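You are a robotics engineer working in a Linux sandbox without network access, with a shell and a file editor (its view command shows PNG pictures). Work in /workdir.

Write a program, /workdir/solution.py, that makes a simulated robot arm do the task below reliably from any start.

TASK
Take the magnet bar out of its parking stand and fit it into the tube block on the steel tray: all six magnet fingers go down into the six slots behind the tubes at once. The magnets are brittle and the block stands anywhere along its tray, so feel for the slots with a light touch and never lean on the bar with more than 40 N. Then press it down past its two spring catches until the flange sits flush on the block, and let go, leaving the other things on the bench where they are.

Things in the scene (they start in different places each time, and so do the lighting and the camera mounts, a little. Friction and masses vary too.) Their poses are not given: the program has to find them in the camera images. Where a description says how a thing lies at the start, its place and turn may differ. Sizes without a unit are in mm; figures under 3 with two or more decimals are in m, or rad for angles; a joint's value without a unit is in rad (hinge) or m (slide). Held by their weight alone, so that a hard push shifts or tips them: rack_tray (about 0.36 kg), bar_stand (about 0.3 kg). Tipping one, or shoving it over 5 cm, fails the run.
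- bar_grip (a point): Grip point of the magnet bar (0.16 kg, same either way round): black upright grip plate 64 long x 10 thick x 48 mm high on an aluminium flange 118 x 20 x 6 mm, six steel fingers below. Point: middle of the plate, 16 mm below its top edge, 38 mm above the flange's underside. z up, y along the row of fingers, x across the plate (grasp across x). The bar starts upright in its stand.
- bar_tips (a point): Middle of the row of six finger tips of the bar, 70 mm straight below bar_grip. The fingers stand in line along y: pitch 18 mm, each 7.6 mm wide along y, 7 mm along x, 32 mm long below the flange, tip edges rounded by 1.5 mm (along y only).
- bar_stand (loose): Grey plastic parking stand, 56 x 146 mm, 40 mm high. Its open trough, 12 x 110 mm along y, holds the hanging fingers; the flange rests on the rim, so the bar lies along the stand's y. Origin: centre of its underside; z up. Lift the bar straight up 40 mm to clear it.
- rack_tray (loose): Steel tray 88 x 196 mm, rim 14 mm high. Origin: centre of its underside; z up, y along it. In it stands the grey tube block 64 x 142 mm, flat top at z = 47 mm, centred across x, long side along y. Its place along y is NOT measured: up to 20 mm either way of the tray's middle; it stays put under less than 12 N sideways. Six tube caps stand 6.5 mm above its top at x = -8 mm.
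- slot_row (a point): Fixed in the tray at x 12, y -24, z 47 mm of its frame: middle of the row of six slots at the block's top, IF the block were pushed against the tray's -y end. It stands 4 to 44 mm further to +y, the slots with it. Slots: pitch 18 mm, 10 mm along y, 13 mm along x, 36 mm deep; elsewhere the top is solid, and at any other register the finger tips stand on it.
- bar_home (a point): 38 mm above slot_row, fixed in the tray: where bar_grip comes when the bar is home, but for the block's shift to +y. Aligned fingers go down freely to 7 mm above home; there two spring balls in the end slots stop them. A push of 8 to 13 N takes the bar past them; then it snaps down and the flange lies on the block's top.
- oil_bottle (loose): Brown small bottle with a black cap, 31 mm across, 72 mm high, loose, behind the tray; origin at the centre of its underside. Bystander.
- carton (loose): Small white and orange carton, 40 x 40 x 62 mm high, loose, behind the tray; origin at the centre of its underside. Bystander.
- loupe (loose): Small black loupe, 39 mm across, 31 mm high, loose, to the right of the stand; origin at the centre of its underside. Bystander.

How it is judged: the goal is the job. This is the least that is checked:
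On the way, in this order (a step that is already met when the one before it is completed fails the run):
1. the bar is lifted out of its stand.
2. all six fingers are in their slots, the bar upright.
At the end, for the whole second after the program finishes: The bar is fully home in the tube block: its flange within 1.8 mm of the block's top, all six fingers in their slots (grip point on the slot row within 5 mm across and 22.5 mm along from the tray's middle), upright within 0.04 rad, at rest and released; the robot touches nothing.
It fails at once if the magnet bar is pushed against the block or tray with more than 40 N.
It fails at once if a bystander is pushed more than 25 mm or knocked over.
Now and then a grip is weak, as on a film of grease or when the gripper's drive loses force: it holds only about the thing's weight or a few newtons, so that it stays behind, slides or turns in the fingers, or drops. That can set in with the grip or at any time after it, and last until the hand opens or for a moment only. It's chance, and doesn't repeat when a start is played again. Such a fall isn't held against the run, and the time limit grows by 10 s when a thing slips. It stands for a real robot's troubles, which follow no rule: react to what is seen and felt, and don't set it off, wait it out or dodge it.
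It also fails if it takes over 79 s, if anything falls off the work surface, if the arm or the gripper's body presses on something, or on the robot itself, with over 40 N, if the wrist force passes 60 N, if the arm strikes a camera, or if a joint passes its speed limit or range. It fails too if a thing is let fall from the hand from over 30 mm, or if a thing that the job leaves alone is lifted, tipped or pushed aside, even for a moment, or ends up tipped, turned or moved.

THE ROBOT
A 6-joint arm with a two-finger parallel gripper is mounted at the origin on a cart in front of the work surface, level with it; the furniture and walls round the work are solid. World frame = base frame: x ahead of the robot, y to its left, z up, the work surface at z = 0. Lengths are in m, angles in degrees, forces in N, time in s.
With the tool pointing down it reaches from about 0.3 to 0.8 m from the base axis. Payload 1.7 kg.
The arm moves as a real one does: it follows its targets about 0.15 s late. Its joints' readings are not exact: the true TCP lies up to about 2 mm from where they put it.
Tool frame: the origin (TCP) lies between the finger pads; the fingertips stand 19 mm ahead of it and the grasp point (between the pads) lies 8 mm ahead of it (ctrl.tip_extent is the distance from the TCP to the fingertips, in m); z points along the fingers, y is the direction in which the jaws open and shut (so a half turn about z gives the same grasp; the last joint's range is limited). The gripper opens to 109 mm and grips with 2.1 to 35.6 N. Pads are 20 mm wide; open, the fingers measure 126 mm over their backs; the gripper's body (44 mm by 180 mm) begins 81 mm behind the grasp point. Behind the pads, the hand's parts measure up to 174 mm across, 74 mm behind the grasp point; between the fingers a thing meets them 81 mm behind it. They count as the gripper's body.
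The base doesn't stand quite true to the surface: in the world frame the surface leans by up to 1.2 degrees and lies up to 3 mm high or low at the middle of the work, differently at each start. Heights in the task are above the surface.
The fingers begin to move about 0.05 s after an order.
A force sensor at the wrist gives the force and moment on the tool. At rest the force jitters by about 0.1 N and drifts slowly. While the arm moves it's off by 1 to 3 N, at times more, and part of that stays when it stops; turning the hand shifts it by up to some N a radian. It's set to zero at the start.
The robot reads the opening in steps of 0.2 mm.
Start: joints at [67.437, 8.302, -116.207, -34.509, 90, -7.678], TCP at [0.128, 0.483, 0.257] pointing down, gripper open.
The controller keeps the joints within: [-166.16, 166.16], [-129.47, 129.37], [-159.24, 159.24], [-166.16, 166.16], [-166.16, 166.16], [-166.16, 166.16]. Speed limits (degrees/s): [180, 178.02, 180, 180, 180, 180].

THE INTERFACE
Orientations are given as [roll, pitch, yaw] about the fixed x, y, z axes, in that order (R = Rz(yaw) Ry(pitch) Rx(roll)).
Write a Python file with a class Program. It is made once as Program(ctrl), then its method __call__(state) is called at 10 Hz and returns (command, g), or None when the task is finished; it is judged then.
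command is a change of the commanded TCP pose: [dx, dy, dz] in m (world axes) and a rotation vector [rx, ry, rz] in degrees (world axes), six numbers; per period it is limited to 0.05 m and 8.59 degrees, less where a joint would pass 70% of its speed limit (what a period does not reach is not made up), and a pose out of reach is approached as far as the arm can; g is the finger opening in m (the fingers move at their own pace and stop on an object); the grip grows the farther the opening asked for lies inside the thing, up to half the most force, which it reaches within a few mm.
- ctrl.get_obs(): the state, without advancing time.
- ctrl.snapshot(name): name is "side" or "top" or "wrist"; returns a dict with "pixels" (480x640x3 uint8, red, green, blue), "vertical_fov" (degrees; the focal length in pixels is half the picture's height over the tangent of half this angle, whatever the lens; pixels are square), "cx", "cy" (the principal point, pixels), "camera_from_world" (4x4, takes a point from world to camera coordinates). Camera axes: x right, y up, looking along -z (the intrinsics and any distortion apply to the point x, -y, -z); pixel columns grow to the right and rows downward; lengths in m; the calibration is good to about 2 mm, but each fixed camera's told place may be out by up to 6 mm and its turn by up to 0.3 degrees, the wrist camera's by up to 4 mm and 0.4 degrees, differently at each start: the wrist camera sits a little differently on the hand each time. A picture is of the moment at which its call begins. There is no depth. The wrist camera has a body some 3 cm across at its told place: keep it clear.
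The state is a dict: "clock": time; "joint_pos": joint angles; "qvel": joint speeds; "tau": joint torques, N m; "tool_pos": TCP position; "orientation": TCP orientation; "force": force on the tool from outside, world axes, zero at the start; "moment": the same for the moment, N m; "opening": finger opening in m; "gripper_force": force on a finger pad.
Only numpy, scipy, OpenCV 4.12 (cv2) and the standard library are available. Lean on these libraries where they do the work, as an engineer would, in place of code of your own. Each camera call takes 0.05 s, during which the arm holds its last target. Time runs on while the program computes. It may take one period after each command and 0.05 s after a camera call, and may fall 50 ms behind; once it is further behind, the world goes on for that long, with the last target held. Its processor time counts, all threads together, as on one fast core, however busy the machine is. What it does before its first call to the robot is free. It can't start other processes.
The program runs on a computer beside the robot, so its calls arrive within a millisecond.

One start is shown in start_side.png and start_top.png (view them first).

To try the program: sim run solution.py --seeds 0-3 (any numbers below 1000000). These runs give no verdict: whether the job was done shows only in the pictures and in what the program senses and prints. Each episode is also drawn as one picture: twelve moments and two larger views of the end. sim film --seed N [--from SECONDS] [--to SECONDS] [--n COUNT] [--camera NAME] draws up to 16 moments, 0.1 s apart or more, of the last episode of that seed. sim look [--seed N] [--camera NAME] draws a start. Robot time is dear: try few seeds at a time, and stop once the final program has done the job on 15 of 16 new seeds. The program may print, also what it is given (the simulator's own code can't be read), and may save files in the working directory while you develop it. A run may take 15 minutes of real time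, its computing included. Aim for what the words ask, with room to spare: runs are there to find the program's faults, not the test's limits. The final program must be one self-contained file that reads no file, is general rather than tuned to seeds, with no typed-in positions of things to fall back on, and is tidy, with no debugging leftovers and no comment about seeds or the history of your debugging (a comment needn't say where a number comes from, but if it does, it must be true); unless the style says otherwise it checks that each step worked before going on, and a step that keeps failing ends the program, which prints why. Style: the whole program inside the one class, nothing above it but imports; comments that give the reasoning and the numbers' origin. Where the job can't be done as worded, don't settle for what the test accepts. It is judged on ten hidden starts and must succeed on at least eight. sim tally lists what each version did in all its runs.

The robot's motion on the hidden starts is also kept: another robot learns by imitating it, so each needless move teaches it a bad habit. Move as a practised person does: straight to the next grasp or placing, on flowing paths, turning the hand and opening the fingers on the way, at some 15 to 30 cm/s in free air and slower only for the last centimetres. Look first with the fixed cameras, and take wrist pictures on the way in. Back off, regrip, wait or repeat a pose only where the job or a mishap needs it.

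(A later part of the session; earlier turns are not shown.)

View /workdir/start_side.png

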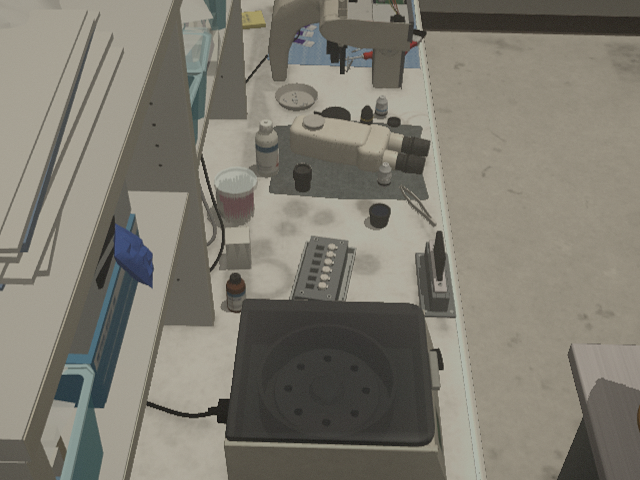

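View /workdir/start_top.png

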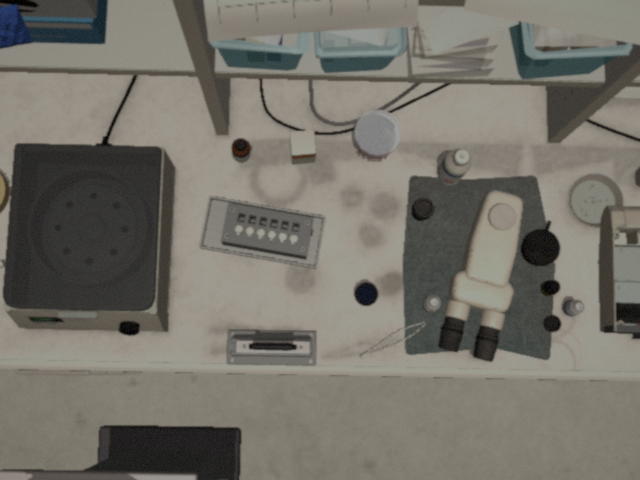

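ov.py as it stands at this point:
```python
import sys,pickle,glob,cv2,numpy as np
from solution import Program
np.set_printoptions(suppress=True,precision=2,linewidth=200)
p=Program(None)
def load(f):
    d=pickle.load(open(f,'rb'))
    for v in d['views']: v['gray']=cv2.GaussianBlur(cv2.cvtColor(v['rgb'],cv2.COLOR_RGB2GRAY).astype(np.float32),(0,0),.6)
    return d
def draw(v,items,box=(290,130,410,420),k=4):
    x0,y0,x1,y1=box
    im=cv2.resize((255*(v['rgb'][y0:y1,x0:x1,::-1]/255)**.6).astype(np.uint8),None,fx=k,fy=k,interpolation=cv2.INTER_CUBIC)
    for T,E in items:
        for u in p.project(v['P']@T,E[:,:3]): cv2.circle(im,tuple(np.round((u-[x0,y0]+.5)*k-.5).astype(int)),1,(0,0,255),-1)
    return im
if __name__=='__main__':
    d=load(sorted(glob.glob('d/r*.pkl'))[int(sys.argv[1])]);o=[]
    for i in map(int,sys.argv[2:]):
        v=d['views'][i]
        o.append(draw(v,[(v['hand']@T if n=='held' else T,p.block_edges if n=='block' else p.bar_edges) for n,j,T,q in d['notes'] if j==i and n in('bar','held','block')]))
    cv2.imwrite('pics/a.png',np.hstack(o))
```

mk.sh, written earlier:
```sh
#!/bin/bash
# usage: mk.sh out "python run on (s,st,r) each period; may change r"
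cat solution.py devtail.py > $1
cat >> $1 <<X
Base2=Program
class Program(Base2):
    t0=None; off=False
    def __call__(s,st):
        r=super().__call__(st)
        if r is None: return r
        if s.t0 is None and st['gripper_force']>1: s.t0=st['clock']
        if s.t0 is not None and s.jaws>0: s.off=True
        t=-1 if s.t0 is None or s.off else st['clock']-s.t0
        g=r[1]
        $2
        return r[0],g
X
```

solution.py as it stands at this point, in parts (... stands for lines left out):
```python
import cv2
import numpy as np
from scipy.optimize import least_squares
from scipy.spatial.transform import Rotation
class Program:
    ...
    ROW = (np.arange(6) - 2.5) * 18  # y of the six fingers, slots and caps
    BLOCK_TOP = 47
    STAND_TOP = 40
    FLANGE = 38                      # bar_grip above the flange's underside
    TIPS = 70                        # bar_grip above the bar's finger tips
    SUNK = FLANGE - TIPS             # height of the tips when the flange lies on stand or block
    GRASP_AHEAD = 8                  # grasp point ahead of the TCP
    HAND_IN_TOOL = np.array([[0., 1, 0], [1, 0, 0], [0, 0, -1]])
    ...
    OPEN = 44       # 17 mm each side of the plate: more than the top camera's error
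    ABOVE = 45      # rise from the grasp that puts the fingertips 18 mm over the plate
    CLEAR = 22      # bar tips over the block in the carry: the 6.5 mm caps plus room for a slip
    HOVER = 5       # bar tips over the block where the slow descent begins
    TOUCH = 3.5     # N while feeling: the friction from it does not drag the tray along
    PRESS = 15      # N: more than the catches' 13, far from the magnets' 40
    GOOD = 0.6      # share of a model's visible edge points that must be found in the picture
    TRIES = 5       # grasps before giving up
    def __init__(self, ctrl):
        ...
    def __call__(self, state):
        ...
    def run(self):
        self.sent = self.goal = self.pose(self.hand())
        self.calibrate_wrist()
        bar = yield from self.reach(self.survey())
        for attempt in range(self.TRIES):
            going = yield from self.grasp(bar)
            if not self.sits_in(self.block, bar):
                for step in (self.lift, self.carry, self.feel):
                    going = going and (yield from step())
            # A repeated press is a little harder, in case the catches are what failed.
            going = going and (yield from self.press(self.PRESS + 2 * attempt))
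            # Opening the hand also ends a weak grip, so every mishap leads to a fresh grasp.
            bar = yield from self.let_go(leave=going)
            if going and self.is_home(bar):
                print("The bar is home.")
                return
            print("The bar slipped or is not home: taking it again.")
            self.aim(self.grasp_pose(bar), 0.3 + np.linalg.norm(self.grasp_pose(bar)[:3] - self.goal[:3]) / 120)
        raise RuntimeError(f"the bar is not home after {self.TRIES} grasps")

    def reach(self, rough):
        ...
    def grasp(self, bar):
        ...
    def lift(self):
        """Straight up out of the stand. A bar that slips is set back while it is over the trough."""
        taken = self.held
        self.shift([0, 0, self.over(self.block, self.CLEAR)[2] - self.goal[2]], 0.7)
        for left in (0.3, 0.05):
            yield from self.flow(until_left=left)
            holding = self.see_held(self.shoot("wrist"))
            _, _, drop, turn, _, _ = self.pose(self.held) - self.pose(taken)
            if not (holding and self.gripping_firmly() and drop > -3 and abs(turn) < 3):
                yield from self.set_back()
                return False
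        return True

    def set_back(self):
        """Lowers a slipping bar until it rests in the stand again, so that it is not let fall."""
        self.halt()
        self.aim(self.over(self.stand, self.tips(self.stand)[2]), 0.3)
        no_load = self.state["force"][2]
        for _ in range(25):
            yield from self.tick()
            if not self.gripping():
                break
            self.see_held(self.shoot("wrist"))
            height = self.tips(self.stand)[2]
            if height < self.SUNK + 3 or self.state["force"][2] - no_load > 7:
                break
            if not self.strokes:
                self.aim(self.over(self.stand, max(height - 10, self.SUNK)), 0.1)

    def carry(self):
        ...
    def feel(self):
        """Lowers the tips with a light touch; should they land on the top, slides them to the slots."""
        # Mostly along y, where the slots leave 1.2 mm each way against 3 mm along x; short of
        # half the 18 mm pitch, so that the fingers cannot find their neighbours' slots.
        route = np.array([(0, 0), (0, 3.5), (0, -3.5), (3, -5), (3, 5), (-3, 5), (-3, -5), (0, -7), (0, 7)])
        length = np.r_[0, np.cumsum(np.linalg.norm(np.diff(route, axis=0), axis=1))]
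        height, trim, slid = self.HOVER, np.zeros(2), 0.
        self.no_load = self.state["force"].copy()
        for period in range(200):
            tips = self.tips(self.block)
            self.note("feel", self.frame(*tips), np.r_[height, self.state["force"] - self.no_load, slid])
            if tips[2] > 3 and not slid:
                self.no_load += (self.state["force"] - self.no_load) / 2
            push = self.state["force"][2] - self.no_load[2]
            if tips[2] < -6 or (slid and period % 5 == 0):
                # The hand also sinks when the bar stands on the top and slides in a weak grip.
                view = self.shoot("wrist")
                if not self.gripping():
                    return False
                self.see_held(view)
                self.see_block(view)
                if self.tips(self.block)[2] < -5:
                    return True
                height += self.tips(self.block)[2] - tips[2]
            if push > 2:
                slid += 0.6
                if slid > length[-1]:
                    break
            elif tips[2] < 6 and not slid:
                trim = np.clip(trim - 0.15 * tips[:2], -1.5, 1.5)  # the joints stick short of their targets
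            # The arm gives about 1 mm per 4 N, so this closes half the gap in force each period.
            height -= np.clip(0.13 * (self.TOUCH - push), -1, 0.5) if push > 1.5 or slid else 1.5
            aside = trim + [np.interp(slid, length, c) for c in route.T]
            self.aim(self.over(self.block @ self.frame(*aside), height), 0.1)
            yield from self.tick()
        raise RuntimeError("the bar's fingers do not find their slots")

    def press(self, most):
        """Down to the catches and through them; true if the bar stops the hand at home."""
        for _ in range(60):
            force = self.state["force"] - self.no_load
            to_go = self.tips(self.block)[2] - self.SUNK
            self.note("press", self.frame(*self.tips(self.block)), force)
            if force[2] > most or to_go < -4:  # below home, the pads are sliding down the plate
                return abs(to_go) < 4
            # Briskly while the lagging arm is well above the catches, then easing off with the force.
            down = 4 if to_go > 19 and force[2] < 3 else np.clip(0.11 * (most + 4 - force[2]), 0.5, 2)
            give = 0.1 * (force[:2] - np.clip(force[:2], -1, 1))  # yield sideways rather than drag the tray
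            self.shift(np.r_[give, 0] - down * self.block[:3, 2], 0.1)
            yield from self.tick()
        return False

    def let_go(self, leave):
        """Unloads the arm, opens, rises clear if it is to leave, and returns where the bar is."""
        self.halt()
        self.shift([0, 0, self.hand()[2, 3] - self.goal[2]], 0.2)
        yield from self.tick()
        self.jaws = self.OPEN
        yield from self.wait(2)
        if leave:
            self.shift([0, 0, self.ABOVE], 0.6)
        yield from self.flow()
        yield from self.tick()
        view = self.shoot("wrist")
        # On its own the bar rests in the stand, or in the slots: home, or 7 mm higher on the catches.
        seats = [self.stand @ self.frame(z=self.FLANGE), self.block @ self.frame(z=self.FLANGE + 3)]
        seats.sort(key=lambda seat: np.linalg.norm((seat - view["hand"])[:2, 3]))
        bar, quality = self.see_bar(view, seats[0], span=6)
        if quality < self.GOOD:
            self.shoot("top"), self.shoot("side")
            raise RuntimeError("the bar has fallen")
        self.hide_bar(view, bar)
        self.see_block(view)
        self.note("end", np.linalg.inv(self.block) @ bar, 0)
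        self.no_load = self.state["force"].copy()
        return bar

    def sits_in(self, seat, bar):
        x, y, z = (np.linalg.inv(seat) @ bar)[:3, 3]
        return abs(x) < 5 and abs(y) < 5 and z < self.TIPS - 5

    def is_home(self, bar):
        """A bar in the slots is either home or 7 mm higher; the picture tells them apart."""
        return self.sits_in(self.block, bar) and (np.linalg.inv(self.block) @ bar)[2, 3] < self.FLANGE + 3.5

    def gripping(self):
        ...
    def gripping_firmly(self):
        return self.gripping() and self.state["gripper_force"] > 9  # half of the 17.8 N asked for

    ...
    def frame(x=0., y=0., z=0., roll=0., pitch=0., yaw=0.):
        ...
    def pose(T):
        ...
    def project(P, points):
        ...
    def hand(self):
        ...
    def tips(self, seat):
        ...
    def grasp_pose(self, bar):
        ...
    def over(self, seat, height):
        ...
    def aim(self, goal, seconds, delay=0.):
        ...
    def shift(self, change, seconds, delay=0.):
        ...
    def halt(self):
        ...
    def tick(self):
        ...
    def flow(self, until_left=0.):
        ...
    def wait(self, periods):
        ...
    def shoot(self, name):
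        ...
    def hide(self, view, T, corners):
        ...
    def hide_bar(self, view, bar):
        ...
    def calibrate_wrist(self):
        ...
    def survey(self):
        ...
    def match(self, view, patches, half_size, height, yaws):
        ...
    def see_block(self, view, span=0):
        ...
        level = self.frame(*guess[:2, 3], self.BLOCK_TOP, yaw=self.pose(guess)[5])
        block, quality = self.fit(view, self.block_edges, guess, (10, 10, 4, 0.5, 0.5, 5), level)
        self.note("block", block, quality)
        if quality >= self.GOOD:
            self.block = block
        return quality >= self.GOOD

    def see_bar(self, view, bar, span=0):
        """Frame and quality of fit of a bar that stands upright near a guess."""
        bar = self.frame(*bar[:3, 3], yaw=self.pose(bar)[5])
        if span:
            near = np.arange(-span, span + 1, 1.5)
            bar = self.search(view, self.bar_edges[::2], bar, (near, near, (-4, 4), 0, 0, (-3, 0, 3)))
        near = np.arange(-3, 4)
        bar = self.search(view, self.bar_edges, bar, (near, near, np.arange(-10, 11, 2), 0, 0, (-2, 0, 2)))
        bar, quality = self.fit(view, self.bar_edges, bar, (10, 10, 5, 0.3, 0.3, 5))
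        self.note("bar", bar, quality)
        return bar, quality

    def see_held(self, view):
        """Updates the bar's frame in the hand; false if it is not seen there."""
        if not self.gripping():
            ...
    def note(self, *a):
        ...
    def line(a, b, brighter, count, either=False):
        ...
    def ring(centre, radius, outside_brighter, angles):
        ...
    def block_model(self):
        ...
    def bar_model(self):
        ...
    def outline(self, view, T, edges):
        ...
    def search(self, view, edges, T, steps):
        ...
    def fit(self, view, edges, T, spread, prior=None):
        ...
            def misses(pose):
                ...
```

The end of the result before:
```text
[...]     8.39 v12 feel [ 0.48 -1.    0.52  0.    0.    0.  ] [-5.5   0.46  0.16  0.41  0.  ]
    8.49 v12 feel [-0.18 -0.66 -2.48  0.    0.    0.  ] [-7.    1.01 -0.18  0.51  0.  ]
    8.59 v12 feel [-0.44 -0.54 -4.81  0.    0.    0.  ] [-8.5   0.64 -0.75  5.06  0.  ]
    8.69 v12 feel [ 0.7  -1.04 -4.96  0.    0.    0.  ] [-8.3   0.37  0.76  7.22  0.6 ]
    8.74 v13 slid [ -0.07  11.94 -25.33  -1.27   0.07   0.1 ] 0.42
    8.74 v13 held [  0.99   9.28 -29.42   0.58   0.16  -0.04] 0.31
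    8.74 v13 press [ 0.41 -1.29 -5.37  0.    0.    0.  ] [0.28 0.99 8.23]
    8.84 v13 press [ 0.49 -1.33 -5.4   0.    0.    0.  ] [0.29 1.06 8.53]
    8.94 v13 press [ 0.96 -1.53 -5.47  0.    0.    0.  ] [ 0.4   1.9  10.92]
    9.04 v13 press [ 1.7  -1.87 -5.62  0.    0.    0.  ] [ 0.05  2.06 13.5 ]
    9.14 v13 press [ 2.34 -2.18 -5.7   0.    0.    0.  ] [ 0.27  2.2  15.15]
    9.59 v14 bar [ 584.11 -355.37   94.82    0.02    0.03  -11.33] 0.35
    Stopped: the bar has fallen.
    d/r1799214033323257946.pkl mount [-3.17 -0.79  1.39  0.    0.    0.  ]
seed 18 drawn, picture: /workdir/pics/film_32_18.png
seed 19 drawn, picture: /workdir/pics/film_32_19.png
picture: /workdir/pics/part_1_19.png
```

```bash
cd /workdir; python3 - <<'E'
s=open('solution.py').read()
def rep(a,b):
    global s
    assert a in s,a
    s=s.replace(a,b)
rep('''    def see_bar(self, view, bar, span=0):
        """Frame and quality of fit of a bar that stands upright near a guess."""
        bar = self.frame(*bar[:3, 3], yaw=self.pose(bar)[5])
        if span:
            near = np.arange(-span, span + 1, 1.5)
            bar = self.search(view, self.bar_edges[::2], bar, (near, near, (-4, 4), 0, 0, (-3, 0, 3)))
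        near = np.arange(-3, 4)
        bar = self.search(view, self.bar_edges, bar, (near, near, np.arange(-10, 11, 2), 0, 0, (-2, 0, 2)))
        bar, quality = self.fit(view, self.bar_edges, bar, (10, 10, 5, 0.3, 0.3, 5))
''','''    def see_bar(self, view, bar, span=0, lean=0):
        """Frame and quality of fit of a bar that stands near a guess, upright or leaning across its row."""
        bar = self.frame(*bar[:3, 3], yaw=self.pose(bar)[5]) @ self.frame(z=-self.TIPS, pitch=lean) @ self.frame(z=self.TIPS)
        edges = self.bar_edges
        if (view["P"] @ bar)[:, :3].shape and np.linalg.solve((view["P"] @ bar)[:, :3], -(view["P"] @ bar)[:, 3])[0] > 5:
            edges = edges * np.r_[np.tile([-1, 1, 1], 3), 1]  # seen from its other side
        if span:
            near = np.arange(-span, span + 1, 1.5)
            bar = self.search(view, edges[::2], bar, (near, near, (-4, 4), 0, 0, (-3, 0, 3)))
        near = np.arange(-3, 4)
        bar = self.search(view, edges, bar, (near, near, np.arange(-10, 11, 2), 0, 0, (-2, 0, 2)))
        bar, quality = self.fit(view, edges, bar, (10, 10, 5, 0.3, 2 if lean else 0.3, 5))
''')
rep('''        if (view["P"] @ bar)[:, :3].shape and np.linalg.solve((view["P"] @ bar)[:, :3], -(view["P"] @ bar)[:, 3])[0] > 5:''','''        P = view["P"] @ bar
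        if np.linalg.solve(P[:, :3], -P[:, 3])[0] > 0:  # the camera's x in the bar's frame''')
rep('''        bar, quality = self.see_bar(view, seats[0], span=6)
''','''        bar, quality = self.see_bar(view, seats[0], span=6)
        if quality < 0.8:  # on the catches it can lean by 13 degrees: 6 mm of play over 25 mm
            fits = [self.see_bar(view, seats[0], span=6, lean=lean) for lean in (-12, -8, -4, 4, 8, 12)]
            bar, quality = max([(bar, quality + 0.05)] + fits, key=lambda fit: fit[1])
''')
rep('''        x, y, z = (np.linalg.inv(seat) @ bar)[:3, 3]
        return abs(x) < 5 and abs(y) < 5 and z < self.TIPS - 5''','''        x, y, z, _ = np.linalg.inv(seat) @ bar @ [0, 0, -self.TIPS, 1]
        return abs(x) < 8 and abs(y) < 5 and z < -5''')
rep('''            self.aim(self.grasp_pose(bar), 0.3''','''            bar = self.frame(*(bar @ [0, 0, -self.FLANGE - 10, 1])[:3], yaw=self.pose(bar)[5]) @ self.frame(z=self.FLANGE + 10)
            self.aim(self.grasp_pose(bar), 0.3''')
rep("elif tips[2] < 6 and not slid:","elif tips[2] < 9 and not slid:")
rep("trim - 0.15 * tips[:2]","trim - (0.08, 0.2) * tips[:2]")
open('solution.py','w').write(s)
E
./mk.sh a.py "if 3.0<t: g=0.0101"; ./mk.sh b.py "if 3.3<t<3.7: g=0.015"
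./mk.sh c1.py "pass"; cat >> c1.py <<'E'
    def over(s,seat,h): return super().over(seat@s.frame(0,-3.2,0),h)
E
sim run a.py --seeds 20-20 >oa.txt; sim run b.py --seeds 21-21 > ob.txt; sim run c1.py --seeds 22-22 >oc.txt; cat oa.txt ob.txt oc.txt| awk '$1>7.5 || /seed|[a-z] /&&!/ v[0-9]/' | grep -v ' block' | cut -c1-120
```

```text
seed 20: ran (11.69 s, 0.09 s of it while the program computed)
  peaks (forces smoothed over 0.04 s; joint_speed as a share of its limit): {'wrist_N': 15.92, 'joint_speed': 0.41}
  printed:
    7.64 v12 held [ 0.25  0.03 -9.93 -0.3   0.28  0.01] 0.79
    7.79 v13 held [ 0.24  0.08 -9.79 -0.3   0.27  0.06] 0.76
    7.79 v13 feel [-0.93  2.08  7.03  0.    0.    0.  ] [5. 0. 0. 0. 0.]
    7.89 v13 feel [-0.43  1.32  6.1   0.    0.    0.  ] [ 3.5   0.06 -0.13 -0.23  0.  ]
    7.99 v13 feel [-0.17  0.73  4.97  0.    0.    0.  ] [ 2.    0.02 -0.26  0.14  0.  ]
    8.09 v13 feel [-0.05  0.27  3.4   0.    0.    0.  ] [ 0.5  -0.11 -0.03  0.09  0.  ]
    8.19 v13 feel [ 0.12 -0.09  1.86  0.    0.    0.  ] [-1.    0.2  -0.01 -0.4   0.  ]
    8.29 v13 feel [ 0.44 -0.34  0.58  0.    0.    0.  ] [-2.5  -0.13 -0.25 -0.18  0.  ]
    8.39 v13 feel [ 0.81 -0.62 -0.53  0.    0.    0.  ] [-4.   -0.13 -0.17 -0.32  0.  ]
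    8.49 v13 feel [ 1.46 -0.72 -1.37  0.    0.    0.  ] [-5.5  -0.67  1.99  2.47  0.  ]
    8.59 v13 feel [ 1.85 -0.85 -2.18  0.    0.    0.  ] [-5.63 -0.3   1.47  0.01  0.6 ]
    8.69 v13 feel [ 2.1  -1.21 -2.52  0.    0.    0.  ] [-6.09  0.05 -0.75  1.2   0.6 ]
    8.79 v13 feel [ 1.38 -0.85 -3.46  0.    0.    0.  ] [-6.39 -0.36 -0.38  1.23  0.6 ]
    8.84 v14 slid [  0.62   1.33 -38.07  -1.72  -0.12  -0.1 ] 0.89
    8.84 v14 held [  0.62   1.33 -38.07  -1.72  -0.12  -0.1 ] 0.89
    8.84 v14 press [  1.9   -0.26 -32.13   0.     0.     0.  ] [-0.37 -0.26  1.47]
    8.94 v14 press [  1.47  -0.03 -32.98   0.     0.     0.  ] [-0.41 -0.3   1.52]
    9.04 v14 press [  1.51  -0.04 -34.17   0.     0.     0.  ] [0.24 0.15 4.13]
    9.14 v14 press [  2.64  -0.64 -34.45   0.     0.     0.  ] [-1.29  3.5  10.91]
    9.24 v14 press [  3.56  -1.24 -34.63   0.     0.     0.  ] [-1.78  5.88 14.51]
    9.34 v14 press [  4.22  -1.71 -34.7    0.     0.     0.  ] [-1.82  5.95 16.45]
    10.39 v15 bar [ 604.02 -348.97   84.06   -0.03   -0.14   -0.26] 0.88
    10.39 v15 end [ 2.    0.02 35.82  0.55 -0.1  -0.92] 0
    The bar is home.
    d/r1799214126592604697.pkl mount [-0.85  0.3   2.53  0.    0.    0.  ]
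seed 20 drawn, picture: /workdir/pics/film_33_20.png
seed 21: ran (13.34 s, 0.09 s of it while the program computed)
  peaks (forces smoothed over 0.04 s; joint_speed as a share of its limit): {'wrist_N': 20.42, 'joint_speed': 0.44}
  printed:
    7.64 v12 held [ 0.26 -0.08 -9.11 -0.29  0.07  0.12] 0.96
    7.64 v12 feel [-1.81 -0.14  7.44  0.    0.    0.  ] [5. 0. 0. 0. 0.]
    7.74 v12 feel [-0.86  0.05  5.56  0.    0.    0.  ] [ 3.5  -0.03 -0.13 -0.19  0.  ]
    7.84 v12 feel [0.06 0.16 4.81 0.   0.   0.  ] [2.   0.32 0.26 0.34 0.  ]
    7.94 v12 feel [0.72 0.21 3.97 0.   0.   0.  ] [ 0.5  -0.04  0.18 -0.32  0.  ]
    8.04 v12 feel [1.24 0.15 2.87 0.   0.   0.  ] [-1.   -0.49 -0.47 -0.27  0.  ]
    8.14 v12 feel [1.73 0.   1.72 0.   0.   0.  ] [-2.5  -0.38 -0.04 -0.04  0.  ]
    8.24 v12 feel [1.67 0.04 0.15 0.   0.   0.  ] [-4.    0.31 -0.21 -0.2   0.  ]
    8.34 v12 feel [ 0.87  0.31 -1.95  0.    0.    0.  ] [-5.5  -0.2  -0.39 -0.38  0.  ]
    8.44 v12 feel [ 0.41  0.48 -3.77  0.    0.    0.  ] [-7.   -0.29 -0.56 -0.42  0.  ]
    8.54 v12 feel [ 0.18  0.57 -5.38  0.    0.    0.  ] [-8.5  -0.22 -0.25  0.17  0.  ]
    8.64 v12 feel [ 0.06  0.62 -6.96  0.    0.    0.  ] [-10.    -0.12  -0.59  -0.59   0.  ]
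    8.69 v13 held [ 0.25 -0.1  -9.13 -0.3   0.07  0.11] 0.99
    8.69 v13 press [ 0.14  0.69 -7.75  0.    0.    0.  ] [ 0.32 -0.3  -0.67]
    8.79 v13 press [ 0.42  0.61 -8.86  0.    0.    0.  ] [-0.3  -0.6   1.26]
    8.89 v13 press [  0.91   0.45 -10.96   0.     0.     0.  ] [-0.28 -0.62  1.49]
    8.99 v13 press [  0.45   0.64 -15.23   0.     0.     0.  ] [-0.48 -0.06  1.37]
    9.09 v13 press [  0.02   0.82 -19.61   0.     0.     0.  ] [ 0.81 -0.83  1.87]
    9.19 v13 press [  1.83   0.38 -20.32   0.     0.     0.  ] [-3.59  3.59 16.24]
    9.64 v14 bar [ 582.29 -237.11   82.47   -0.11    0.34   -9.78] 0.88
    9.64 v14 end [ 2.24 -0.28 35.69  0.3   0.31  0.35] 0
    The bar slipped or is not home: taking it again.
    10.59 v15 held [ 0.23 -0.55 -8.17 -0.22  0.09  0.08] 0.94
    10.59 v15 press [  2.22   0.2  -33.47   0.     0.     0.  ] [-0.44  0.19 -0.11]
    10.69 v15 press [  2.38   0.16 -33.51   0.     0.     0.  ] [-1.12  0.86  2.5 ]
    10.79 v15 press [  3.49  -0.13 -33.63   0.     0.     0.  ] [-3.41  3.33 10.52]
    10.89 v15 press [  4.85  -0.64 -33.73   0.     0.     0.  ] [-5.99  3.6  16.85]
    10.99 v15 press [  5.82  -0.97 -33.77   0.     0.     0.  ] [-7.04  4.02 19.45]
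    12.04 v16 bar [ 585.52 -238.54   81.96   -0.06    0.24   -9.58] 0.86
    12.04 v16 end [ 3.49 -0.25 35.46  0.26  0.05  0.46] 0
    The bar is home.
    d/r1799214141575991774.pkl mount [-0.74  1.37  2.29  0.    0.    0.  ]
seed 21 drawn, picture: /workdir/pics/film_34_21.png
seed 22: ran (14.58 s, 0.08 s of it while the program computed)
  peaks (forces smoothed over 0.04 s; joint_speed as a share of its limit): {'wrist_N': 18.9, 'joint_speed': 0.3}
  printed:
    The bar slipped or is not home: taking it again.
    7.68 v7 held [ 0.19 -0.02 -9.34 -0.18  0.15  0.32] 0.97
    8.13 v8 held [ 0.32 -0.05 -9.4  -0.26  0.21  0.34] 0.97
    8.38 v9 held [ 0.32 -0.1  -9.47 -0.27  0.22  0.35] 0.99
    8.63 v10 held [ 0.33 -0.07 -9.43 -0.25  0.2   0.24] 0.79
    8.88 v11 held [ 0.22  0.39 -8.79 -0.17  0.13  0.17] 0.84
    9.13 v12 slid [ 0.18  0.34 -9.25 -2.01 -0.03 -0.05] 0.79
    9.13 v12 held [ 0.28 -0.02 -9.38 -0.18  0.08  0.24] 0.71
    9.38 v13 held [ 0.24  0.35 -8.86 -0.18  0.12  0.28] 0.97
    9.63 v14 held [ 0.36 -0.02 -9.37 -0.24  0.17  0.39] 0.96
    9.88 v15 held [ 0.37 -0.05 -9.39 -0.26  0.19  0.37] 0.97
    9.88 v15 feel [-1.05 -0.91  7.66  0.    0.    0.  ] [5. 0. 0. 0. 0.]
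    9.98 v15 feel [-0.11 -1.94  6.47  0.    0.    0.  ] [ 3.5   0.26 -0.13  0.02  0.  ]
    10.08 v15 feel [ 0.74 -2.68  5.85  0.    0.    0.  ] [ 2.    0.3   0.26 -0.2   0.  ]
    10.18 v15 feel [ 1.43 -3.27  5.12  0.    0.    0.  ] [ 0.5  -0.46  0.36  0.19  0.  ]
    10.28 v15 feel [ 1.29 -3.15  3.57  0.    0.    0.  ] [-1.    0.01 -0.43 -0.07  0.  ]
    10.38 v15 feel [ 0.45 -2.41  1.25  0.    0.    0.  ] [-2.5   0.08 -0.22 -0.67  0.  ]
    10.48 v15 feel [ 0.05 -2.07 -0.65  0.    0.    0.  ] [-4.   -0.18  0.19 -0.19  0.  ]
    10.58 v15 feel [ 0.23 -2.02 -1.93  0.    0.    0.  ] [-5.5  -1.11  2.73  4.27  0.  ]
    10.68 v15 feel [-0.08 -1.86 -3.34  0.    0.    0.  ] [-5.4  -0.05  1.7  -0.01  0.6 ]
    10.78 v15 feel [-0.89 -1.54 -4.88  0.    0.    0.  ] [-5.86 -0.22 -0.13 -0.01  0.6 ]
    10.88 v15 feel [-0.83 -1.62 -5.12  0.    0.    0.  ] [-6.31 -0.31 -0.1   0.2   0.6 ]
    10.93 v16 held [ 0.31  0.05 -9.33 -0.25  0.18  0.29] 0.99
    10.93 v16 press [-0.63 -1.06 -5.37  0.    0.    0.  ] [-0.09 -0.35  0.02]
    11.03 v16 press [-0.33 -1.01 -5.72  0.    0.    0.  ] [-0.33  0.16  0.11]
    11.13 v16 press [ 0.1  -0.75 -7.96  0.    0.    0.  ] [0.27 0.35 0.  ]
    11.23 v16 press [ -0.04  -0.24 -12.21   0.     0.     0.  ] [-0.34 -0.12 -0.17]
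    11.33 v16 press [ -0.14  -0.02 -16.54   0.     0.     0.  ] [-0.55  0.08 -0.08]
    11.43 v16 press [ -0.16   0.06 -20.42   0.     0.     0.  ] [ 0.02  0.05 -0.66]
    11.53 v16 press [ -0.18   0.09 -23.19   0.     0.     0.  ] [-0.13 -0.21 -0.87]
    11.63 v16 press [  0.03  -0.03 -24.98   0.     0.     0.  ] [-0.26 -0.34 -0.15]
    11.73 v16 press [  0.34  -0.15 -26.54   0.     0.     0.  ] [-1.11  2.11  3.51]
    11.83 v16 press [  1.03  -0.53 -27.57   0.     0.     0.  ] [-0.44  1.21  5.38]
    11.93 v16 press [  1.02  -0.33 -29.62   0.     0.     0.  ] [0.32 0.93 2.05]
    12.03 v16 press [ -0.35   0.62 -33.34   0.     0.     0.  ] [-1.63 -0.54  4.68]
    12.13 v16 press [  0.97  -0.32 -33.41   0.     0.     0.  ] [-3.36  3.52 13.08]
    12.23 v16 press [  1.77  -0.94 -33.48   0.     0.     0.  ] [-5.52  5.9  18.06]
    13.28 v17 bar [ 573.55 -335.43   81.63   -0.08    0.26    4.29] 0.89
    13.28 v17 end [ 1.49  0.1  37.05  0.17  0.27  0.01] 0
    The bar is home.
    d/r1799214161969749321.pkl mount [-0.44 -1.26 -0.16  0.    0.    0.  ]
seed 22 drawn, picture: /workdir/pics/film_35_22.png
```

```bash
cd /workdir; head -14 oc.txt; cat > gl.py <<'E'
from ov import *
d=pickle.load(open(sys.argv[1],'rb'))
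for st,sent,j in d['log']:
    if float(sys.argv[2])<st['clock']<float(sys.argv[3]): print(round(st['clock'],2),st['tool_pos']*1e3,sent[:3],st['force'],round(st['opening']*1e3,1),round(st['gripper_force'],1),j)
E
python3 gl.py d/r1799214161969749321.pkl 4.8 8
```

```text
seed 22: ran (14.58 s, 0.08 s of it while the program computed)
  peaks (forces smoothed over 0.04 s; joint_speed as a share of its limit): {'wrist_N': 18.9, 'joint_speed': 0.3}
  printed:
    3.73 v2 bar [ 437.1  -214.42   73.69   -0.05    0.18  -15.79] 1.0
    4.38 v3 bar [ 436.84 -214.21   74.69   -0.1     0.26  -15.75] 1.0
    5.43 v4 held [ 0.35 -0.54 -9.26 -0.29  0.15  0.4 ] 0.99
    6.43 v6 bar [ 434.52 -213.17   74.44   -0.07    0.31  -15.49] 1.0
    6.43 v6 block [ 571.65 -333.53   45.18   -0.07    1.      4.49] 0.97
    6.43 v6 end [-127.78  130.68   27.19    0.34   -0.61  -19.98] 0
    The bar slipped or is not home: taking it again.
    7.68 v7 held [ 0.19 -0.02 -9.34 -0.18  0.15  0.32] 0.97
    8.13 v8 held [ 0.32 -0.05 -9.4  -0.26  0.21  0.34] 0.97
    8.38 v9 held [ 0.32 -0.1  -9.47 -0.27  0.22  0.35] 0.99
    8.63 v10 held [ 0.33 -0.07 -9.43 -0.25  0.2   0.24] 0.79
4.88 [ 436.86 -213.81   84.71] [ 436.84 -214.21   82.69] [0.04 0.36 0.15] 44.0 0.0 44
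4.98 [ 436.96 -213.82   83.88] [ 436.84 -214.21   82.69] [0.13 0.24 0.15] 44.0 0.0 0
5.08 [ 437.11 -213.9    83.91] [ 436.84 -214.21   82.69] [0.11 0.05 0.06] 40.7 0.0 0
5.18 [ 437.16 -213.92   83.95] [ 436.84 -214.21   82.69] [-0.08  0.2   0.04] 27.0 0.0 0
5.28 [ 437.11 -213.91   83.83] [ 436.84 -214.21   82.69] [-0.05 -0.04  0.08] 11.5 0.0 0
5.38 [ 437.13 -213.87   83.8 ] [ 436.84 -214.21   90.43] [0.17 0.26 1.87] 9.9 17.8 0
5.53 [ 437.09 -213.86   83.78] [ 436.84 -214.21  101.81] [ 0.06  0.11 -0.59] 10.0 10.4 0
5.63 [ 435.86 -213.03   86.03] [ 436.84 -214.21  115.48] [-0.07  0.06 -1.35] 10.0 9.6 0
5.73 [ 434.68 -212.2    94.92] [ 436.84 -214.21  129.14] [ 1.02 -0.21 -1.16] 10.0 9.6 0
5.83 [ 434.7  -212.23  107.68] [ 436.36 -215.3   121.85] [ 0.55 -0.55 -1.  ] 9.9 9.6 0
5.98 [ 436.49 -213.44  125.65] [ 436.36 -215.3   123.75] [-0.55 -0.32  1.43] 0.8 0.0 0
6.08 [ 436.68 -213.58  125.83] [ 436.36 -215.3   125.65] [-0.82  0.27 -0.04] 0.5 0.0 44
6.18 [ 436.31 -213.33  124.49] [ 436.36 -215.3   125.65] [-0.23  0.2  -0.14] 3.9 0.0 44
6.28 [ 436.33 -213.33  124.18] [ 436.36 -215.3   125.65] [-0.18 -0.02  0.4 ] 17.4 0.0 44
6.38 [ 436.35 -213.35  124.04] [ 436.08 -215.02  119.99] [-0.16  0.01  0.1 ] 33.0 0.0 44
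6.53 [ 436.23 -213.84  124.44] [ 435.68 -214.61  111.78] [-0.35  0.03 -0.11] 43.4 0.0 44
6.63 [ 437.5  -215.01  124.41] [ 435.21 -214.13  102.14] [-0.07 -0.61  0.87] 43.9 0.0 44
6.73 [ 438.49 -215.8   118.93] [ 434.76 -213.67   92.84] [0.52 0.08 1.05] 44.0 0.0 44
6.83 [ 437.12 -214.89  108.48] [ 434.42 -213.32   85.69] [-0.24 -0.78  0.17] 44.0 0.0 44
6.93 [ 436.37 -214.37   98.78] [ 434.26 -213.16   82.48] [ 0.32 -0.16  0.26] 44.0 0.0 44
7.03 [ 435.67 -213.89   90.65] [ 434.26 -213.16   82.45] [ 0.19 -0.05 -0.37] 44.0 0.0 44
7.13 [ 434.87 -213.35   85.42] [ 434.26 -213.16   82.45] [-0.23  0.03  0.23] 44.0 0.0 44
7.23 [ 434.6  -213.17   83.85] [ 434.26 -213.16   82.45] [-0.23 -0.08 -0.1 ] 44.0 0.0 0
7.33 [ 434.77 -213.29   84.09] [ 434.26 -213.16   82.45] [-0.25 -0.14  0.24] 40.7 0.0 0
7.43 [ 434.76 -213.28   84.16] [ 434.26 -213.16   82.45] [-0.33 -0.03 -0.16] 27.0 0.0 0
7.53 [ 434.67 -213.22   84.05] [ 434.26 -213.16   82.45] [-0.47 -0.1   0.09] 11.5 0.0 0
7.63 [ 434.73 -213.25   83.97] [ 434.26 -213.16   90.01] [-1.34  1.08  3.87] 9.9 17.8 0
7.78 [ 434.74 -213.26   83.98] [ 434.26 -213.16  101.12] [-1.18  0.82  2.42] 9.9 17.8 0
7.88 [ 433.21 -212.23   85.61] [ 434.26 -213.16  114.48] [ 0.44 -0.72 -2.05] 9.9 17.8 0
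7.98 [ 431.92 -211.34   94.15] [ 434.26 -213.16  127.83] [ 1.01  0.39 -1.87] 9.9 17.8 0
```

```bash
cd /workdir; python3 - <<'E'
s=open('solution.py').read()
def rep(a,b):
    global s
    assert a in s,a
    s=s.replace(a,b)
a=s.index("        for left in (0.3, 0.05):"); b=s.index("    def set_back")
s=s[:a]+'''        for period in range(6):
            yield from self.tick()
            holding = self.gripping_firmly()
            if holding and period in (3, 5):
                holding = self.see_held(self.shoot("wrist"))
            _, _, drop, turn, _, _ = self.pose(self.held) - self.pose(taken)
            if not holding or drop < -3 or abs(turn) > 3:
                yield from self.set_back()
                return False
        return True

'''+s[b:]
rep('> 9  # half of the 17.8 N asked for','> 12  # a sound grip reads 17.8 N')
rep('''            if force[2] > most or to_go < -4:  # below home, the pads are sliding down the plate
                return abs(to_go) < 4
''','''            if to_go < -4:  # below home: the pads are sliding down the plate
                return False
            if force[2] > (most if to_go > 1.5 else 6):  # past the catches, only the flange resists
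                return to_go < 4
''')
rep('''            bar = yield from self.let_go(leave=going)
            if going and self.is_home(bar):
''','''            bar = yield from self.let_go(leave=going)
            if self.is_home(bar):
                if not going:  # it fell home
                    self.shift([0, 0, max(self.grasp_pose(bar)[2] + self.ABOVE - self.goal[2], 0)], 0.6)
                    yield from self.flow()
''')
rep("self.FLANGE + 3.5","self.FLANGE + 2.5")
open('solution.py','w').write(s)
E
cat solution.py devtail.py > dev.py; sim run dev.py --seeds 100-107 > o.txt; grep -E 'ran|FAIL|fail|peaks|Stop|The | end |slid' o.txt | cut -c1-120
```

```text
seed 100: ran (12.22 s, 0.27 s of it while the program computed)
  peaks (forces smoothed over 0.04 s; joint_speed as a share of its limit): {'wrist_N': 11.22, 'joint_speed': 0.35}
    6.89 v9 slid [  0.09  -0.01 -10.32  -3.26   0.04  -0.  ] 0.8
    10.74 v14 end [ 0.97 -0.17 36.59  0.14  0.82 -0.2 ] 0
    The bar is home.
seed 101: ran (12.05 s, 0.15 s of it while the program computed)
  peaks (forces smoothed over 0.04 s; joint_speed as a share of its limit): {'wrist_N': 14.64, 'joint_speed': 0.42}
    6.89 v9 slid [ 0.22  0.52 -9.2  -1.18  0.01  0.14] 0.75
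    10.75 v13 end [ 0.28 -0.53 35.56  0.43 -0.3  -0.89] 0
    The bar is home.
seed 102: ran (12.34 s, 0.14 s of it while the program computed)
  peaks (forces smoothed over 0.04 s; joint_speed as a share of its limit): {'wrist_N': 10.92, 'joint_speed': 0.44}
    10.98 v15 end [ 0.93 -0.   37.59 -0.1  -0.22 -0.11] 0
    The bar is home.
seed 103: ran (12.16 s, 0.21 s of it while the program computed)
  peaks (forces smoothed over 0.04 s; joint_speed as a share of its limit): {'wrist_N': 15.33, 'joint_speed': 0.43}
    6.63 v8 slid [ 0.14  1.45 -7.18 -1.79  0.03  0.1 ] 0.91
    10.79 v14 end [ 1.31 -0.08 36.87  0.1  -0.13 -0.34] 0
    The bar is home.
seed 104: ran (12.25 s, 0.15 s of it while the program computed)
  peaks (forces smoothed over 0.04 s; joint_speed as a share of its limit): {'wrist_N': 8.2, 'joint_speed': 0.4}
    7.63 v12 slid [ 0.13 -0.31 -9.38  0.23  0.08 -0.06] 0.72
    10.88 v15 end [ 0.55  0.03 37.21 -0.04  0.18  0.53] 0
    The bar is home.
seed 105: ran (12.02 s, 0.07 s of it while the program computed)
  peaks (forces smoothed over 0.04 s; joint_speed as a share of its limit): {'wrist_N': 14.89, 'joint_speed': 0.35}
    10.72 v14 end [ 0.91  0.3  36.81  0.03  0.2   0.18] 0
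    The bar is home.
seed 106: ran (11.98 s, 0.13 s of it while the program computed)
  peaks (forces smoothed over 0.04 s; joint_speed as a share of its limit): {'wrist_N': 12.35, 'joint_speed': 0.39}
    10.63 v14 end [ 0.25  0.22 37.99 -0.22 -0.1  -0.69] 0
    The bar is home.
seed 107: ran (12.04 s, 0.09 s of it while the program computed)
  peaks (forces smoothed over 0.04 s; joint_speed as a share of its limit): {'wrist_N': 13.77, 'joint_speed': 0.33}
    10.74 v14 end [ 0.29  0.22 36.67 -0.02  0.16  0.13] 0
    The bar is home.
```

```bash
cd /workdir; ./mk.sh a.py "pass"; cat >> a.py <<'E'
    first=True
    def press(s,most):
        if s.first:
            s.first=False
            while s.state['force'][2]-s.no_load[2]<1.5 and s.tips(s.block)[2]>-24:
                s.shift([0,0,-1.2],.1); yield from s.tick()
            return True
        return (yield from super().press(most))
E
./mk.sh b.py "pass"; cat >> b.py <<'E'
    def see_block(s,v,span=0):
        if getattr(s,'done',0): s.block=s.block@s.frame(0,4.2,0)
        r=super().see_block(v,span)
        s.done=r or getattr(s,'done',0)
        if s.done: s.block=s.block@s.frame(0,-4.2,0)
        return r
E
./mk.sh c1.py "if 3.2<t: g=0.0098"
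sim run a.py --seeds 23-24 >oa.txt; sim run b.py --seeds 25-25 > ob.txt; sim run c1.py --seeds 26-26 >oc.txt; cat oa.txt ob.txt oc.txt| awk '$1>8.2 || /seed|[a-z] /&&!/ v[0-9]/' | grep -v ' block' | cut -c1-120
```

```bash
cd /workdir; grep drawn o.txt
```

```text
seed 23: ran (12.53 s, 0.28 s of it while the program computed)
  peaks (forces smoothed over 0.04 s; joint_speed as a share of its limit): {'wrist_N': 5.79, 'joint_speed': 0.42}
  printed:
    8.29 v12 feel [ 0.74  0.74 -2.08  0.    0.    0.  ] [-5.5  -0.05 -0.12  0.03  0.  ]
    8.39 v12 feel [ 0.3   0.5  -3.78  0.    0.    0.  ] [-7.    0.1  -0.21 -0.34  0.  ]
    8.49 v12 feel [-0.05  0.01 -5.39  0.    0.    0.  ] [-8.5   0.38  0.09 -0.25  0.  ]
    8.59 v12 feel [-0.25 -0.15 -7.01  0.    0.    0.  ] [-10.     0.33   0.65   0.07   0.  ]
    8.64 v13 held [ 0.24  0.24 -8.13 -0.13  0.21 -0.04] 0.91
    11.09 v14 bar [ 591.58 -335.62   77.45    0.01   -0.02   -7.79] 0.41
    11.09 v14 bar [ 567.01 -334.43   74.32    1.55  -11.78  -17.06] 0.41
    11.09 v14 bar [ 570.82 -333.1    79.93    0.82   -6.22  -15.46] 0.46
    11.09 v14 bar [ 589.47 -335.21   75.46   -0.09   -3.1    -8.56] 0.55
    11.09 v14 bar [ 596.45 -335.37   86.83    0.17    9.     -6.94] 0.78
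    11.09 v14 bar [ 596.38 -335.47   86.68    0.23   10.33   -7.89] 0.74
    11.09 v14 bar [ 596.32 -335.51   86.67    0.28   10.67   -8.14] 0.76
    11.09 v14 end [11.61  0.96 38.43  0.76  8.63  2.99] 0
    The bar is home.
    d/r1799214277697142685.pkl mount [-0.53 -0.54  4.67  0.    0.    0.  ]
seed 24: ran (12.34 s, 0.09 s of it while the program computed)
  peaks (forces smoothed over 0.04 s; joint_speed as a share of its limit): {'wrist_N': 3.6, 'joint_speed': 0.43}
  printed:
    8.24 v12 feel [ 1.41 -0.58 -1.45  0.    0.    0.  ] [-5.5   0.12 -0.36  0.24  0.  ]
    8.34 v12 feel [ 1.77 -0.89 -2.49  0.    0.    0.  ] [-7.    0.29 -0.15  0.36  0.  ]
    8.44 v12 feel [ 1.31 -0.52 -4.38  0.    0.    0.  ] [-8.5   0.48 -0.09  0.18  0.  ]
    8.54 v12 feel [ 0.64  0.04 -6.53  0.    0.    0.  ] [-10.    -0.01   0.09  -0.     0.  ]
    8.59 v13 held [ 0.18 -0.05 -8.94  0.07  0.07  0.2 ] 0.93
    11.04 v14 bar [ 573.45 -365.44   83.78   -0.03   -0.01    0.08] 0.93
    11.04 v14 end [ 0.51  2.14 38.22 -0.24  0.19 -0.45] 0
    The bar is home.
    d/r1799214278291739121.pkl mount [-4.08  3.38 -0.07  0.    0.    0.  ]
seed 23 drawn, picture: /workdir/pics/film_45_23.png
seed 24 drawn, picture: /workdir/pics/film_45_24.png
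seed 25: ran (14.24 s, 0.09 s of it while the program computed)
  peaks (forces smoothed over 0.04 s; joint_speed as a share of its limit): {'wrist_N': 11.74, 'joint_speed': 0.32}
  printed:
    8.24 v12 feel [ 1.58  0.31 -1.12  0.    0.    0.  ] [-5.5  -0.86  0.88  7.28  0.  ]
    8.34 v12 feel [ 2.36 -0.13 -1.2   0.    0.    0.  ] [-5.01 -2.06  1.73 11.23  0.6 ]
    8.44 v12 feel [ 2.47 -0.17 -1.19  0.    0.    0.  ] [-4.01 -1.95  1.42 12.06  1.2 ]
    8.54 v12 feel [ 2.43 -0.17 -1.21  0.    0.    0.  ] [-3.01 -1.87  1.16 12.75  1.8 ]
    8.59 v13 held [ 0.11 -0.34 -9.29 -0.31  0.36  0.18] 0.96
    8.69 v13 feel [ 2.11 -0.05 -1.65  0.    0.    0.  ] [-2.45 -1.8   0.99 13.31  2.4 ]
    8.79 v13 feel [ 2.1  -0.03 -1.54  0.    0.    0.  ] [-1.45 -1.07  0.58  8.31  3.  ]
    8.89 v13 feel [ 1.77  0.16 -1.43  0.    0.    0.  ] [-0.82  1.27 -0.4   4.23  3.6 ]
    8.99 v13 feel [ 0.48  0.86 -1.45  0.    0.    0.  ] [-0.73  1.28 -0.19  3.07  4.2 ]
    9.09 v13 feel [-0.68  1.45 -1.4   0.    0.    0.  ] [-0.78  0.63 -0.21  1.07  4.8 ]
    9.14 v14 held [ 0.2  -0.54 -9.53 -0.28  0.24 -0.02] 0.93
    9.24 v14 feel [-1.04  1.61 -1.41  0.    0.    0.  ] [-1.18  0.23  0.09 -0.07  4.8 ]
    9.34 v14 feel [-0.92  1.72 -1.18  0.    0.    0.  ] [-1.65  0.3   0.   -0.26  4.8 ]
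    9.44 v14 feel [-0.77  2.03 -1.15  0.    0.    0.  ] [-2.13  0.18 -0.14  0.03  4.8 ]
    9.54 v14 feel [-0.79  2.22 -1.22  0.    0.    0.  ] [-2.59 -0.09 -0.05 -0.3   4.8 ]
    9.64 v14 feel [-1.12  2.43 -1.51  0.    0.    0.  ] [-3.08 -0.11 -0.09 -0.23  4.8 ]
    9.69 v15 held [ 0.19 -0.53 -9.49 -0.3   0.28  0.  ] 0.93
    9.79 v15 feel [-1.06  2.55 -1.14  0.    0.    0.  ] [-3.15 -0.01 -0.07 -0.22  4.8 ]
    9.89 v15 feel [-0.39  2.21 -0.6   0.    0.    0.  ] [-3.63 -0.06 -0.04 -0.22  4.8 ]
    9.99 v15 feel [-0.05  2.02 -0.8   0.    0.    0.  ] [-4.12  0.18 -0.1  -0.08  4.8 ]
    10.09 v15 feel [ 0.28  1.95 -1.5   0.    0.    0.  ] [-4.58 -0.96  2.2   5.29  4.8 ]
    10.19 v15 feel [ 0.47  2.04 -2.05  0.    0.    0.  ] [-4.35  0.19  3.87  5.64  5.4 ]
    10.24 v16 held [ 0.18 -0.34 -9.45 -0.26  0.23 -0.06] 0.97
    10.34 v16 feel [-0.26  2.4  -3.7   0.    0.    0.  ] [-4.68  0.23  0.91 -0.3   6.  ]
    10.44 v16 feel [-0.52  2.44 -4.38  0.    0.    0.  ] [-5.17  0.02  0.38 -0.13  6.  ]
    10.54 v16 feel [-0.75  2.48 -4.97  0.    0.    0.  ] [-5.65 -0.19 -0.21 -0.35  6.  ]
    10.64 v16 feel [-0.94  2.58 -5.55  0.    0.    0.  ] [-6.15 -0.23  0.14 -0.41  6.  ]
    10.74 v16 feel [-0.63  2.33 -5.73  0.    0.    0.  ] [-6.65 -0.12  1.52  0.32  6.  ]
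    10.79 v17 held [ 0.17 -0.39 -9.53 -0.28  0.26 -0.04] 0.96
    10.79 v17 press [-0.48  2.95 -5.51  0.    0.    0.  ] [0.13 2.59 0.31]
    10.89 v17 press [-0.27  2.55 -5.9   0.    0.    0.  ] [-0.31  2.59  0.81]
    10.99 v17 press [ 0.55  1.81 -7.54  0.    0.    0.  ] [-0.2   2.51  0.79]
    11.09 v17 press [  0.6    1.63 -11.27   0.     0.     0.  ] [0.09 1.8  0.2 ]
    11.19 v17 press [  0.01   1.71 -15.81   0.     0.     0.  ] [0.42 0.66 0.31]
    11.29 v17 press [ -0.33   1.76 -19.9    0.     0.     0.  ] [-0.04  0.57 -0.37]
    11.39 v17 press [ -0.5    1.77 -22.75   0.     0.     0.  ] [ 0.56  0.32 -0.05]
    11.49 v17 press [ -0.32   1.74 -24.58   0.     0.     0.  ] [-0.07  0.97  1.53]
    11.59 v17 press [  0.51   1.39 -25.52   0.     0.     0.  ] [-0.09  3.44  6.07]
    11.69 v17 press [  0.67   1.24 -27.14   0.     0.     0.  ] [0.65 1.37 5.06]
    11.79 v17 press [ -0.17   1.67 -29.74   0.     0.     0.  ] [0.7  0.74 0.55]
    11.89 v17 press [ -1.36   2.08 -32.6    0.     0.     0.  ] [-1.51  1.48  6.41]
    12.94 v18 bar [ 553.02 -259.52   83.15   -0.06    0.42   -2.11] 0.96
    12.94 v18 end [ 0.14  2.04 37.7   0.08  0.36  0.86] 0
    The bar is home.
    d/r1799214296374308094.pkl mount [-3.48 -1.53  1.19  0.    0.    0.  ]
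seed 25 drawn, picture: /workdir/pics/film_46_25.png
seed 26: ran (12.04 s, 0.09 s of it while the program computed)
  peaks (forces smoothed over 0.04 s; joint_speed as a share of its limit): {'wrist_N': 13.11, 'joint_speed': 0.37}
  printed:
    8.24 v12 feel [ 0.45  1.08 -2.45  0.    0.    0.  ] [-5.5  -0.44 -0.52  0.06  0.  ]
    8.34 v12 feel [ 0.14  0.5  -4.01  0.    0.    0.  ] [-7.   -0.24 -0.56 -0.05  0.  ]
    8.44 v12 feel [-0.11 -0.04 -5.56  0.    0.    0.  ] [-8.5  -0.65 -0.22  0.16  0.  ]
    8.54 v12 feel [-0.26 -0.38 -7.09  0.    0.    0.  ] [-10.    -0.12  -0.46  -0.18   0.  ]
    8.59 v13 held [ 0.35 -0.01 -7.95 -0.31  0.27 -0.13] 0.91
    8.59 v13 press [-0.15 -0.58 -7.98  0.    0.    0.  ] [-0.15 -0.44 -0.06]
    8.69 v13 press [-0.13 -0.66 -9.31  0.    0.    0.  ] [-0.35 -0.3   0.26]
    8.79 v13 press [  0.12  -0.87 -11.65   0.     0.     0.  ] [ 0.13 -0.94  0.07]
    8.89 v13 press [ -0.13  -0.72 -15.74   0.     0.     0.  ] [-0.03 -0.53 -0.42]
    8.99 v13 press [ -0.41  -0.56 -19.98   0.     0.     0.  ] [ 0.07 -0.2   0.18]
    9.09 v13 press [ -0.55  -0.59 -22.88   0.     0.     0.  ] [-0.21 -0.35 -0.08]
    9.19 v13 press [ -0.33  -0.72 -24.67   0.     0.     0.  ] [-0.15  0.1  -0.37]
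    9.29 v13 press [  0.24  -0.87 -25.99   0.     0.     0.  ] [-1.63  3.62  5.69]
    9.39 v13 press [  0.77  -1.16 -27.16   0.     0.     0.  ] [-0.77  3.47  4.8 ]
    9.49 v13 press [  0.4   -1.05 -29.23   0.     0.     0.  ] [0.78 1.2  2.97]
    9.59 v13 press [ -1.03  -0.25 -32.43   0.     0.     0.  ] [ 0.82 -0.51 -2.8 ]
    9.69 v13 press [ -0.42  -0.77 -33.42   0.     0.     0.  ] [-2.71  2.28  9.29]
    10.74 v14 bar [ 583.92 -229.2    79.59   -0.06    0.26    5.49] 0.95
    10.74 v14 end [ 0.51 -0.17 35.67  0.38  0.2   0.29] 0
    The bar is home.
    d/r1799214314800719414.pkl mount [-1.88 -3.13  2.08  0.    0.    0.  ]
seed 26 drawn, picture: /workdir/pics/film_47_26.png
```

```text
seed 100 drawn, picture: /workdir/pics/film_43_100.png
seed 101 drawn, picture: /workdir/pics/film_43_101.png
seed 102 drawn, picture: /workdir/pics/film_43_102.png
seed 103 drawn, picture: /workdir/pics/film_43_103.png
seed 104 drawn, picture: /workdir/pics/film_43_104.png
seed 105 drawn, picture: /workdir/pics/film_43_105.png
seed 106 drawn, picture: /workdir/pics/film_43_106.png
seed 107 drawn, picture: /workdir/pics/film_43_107.png
```

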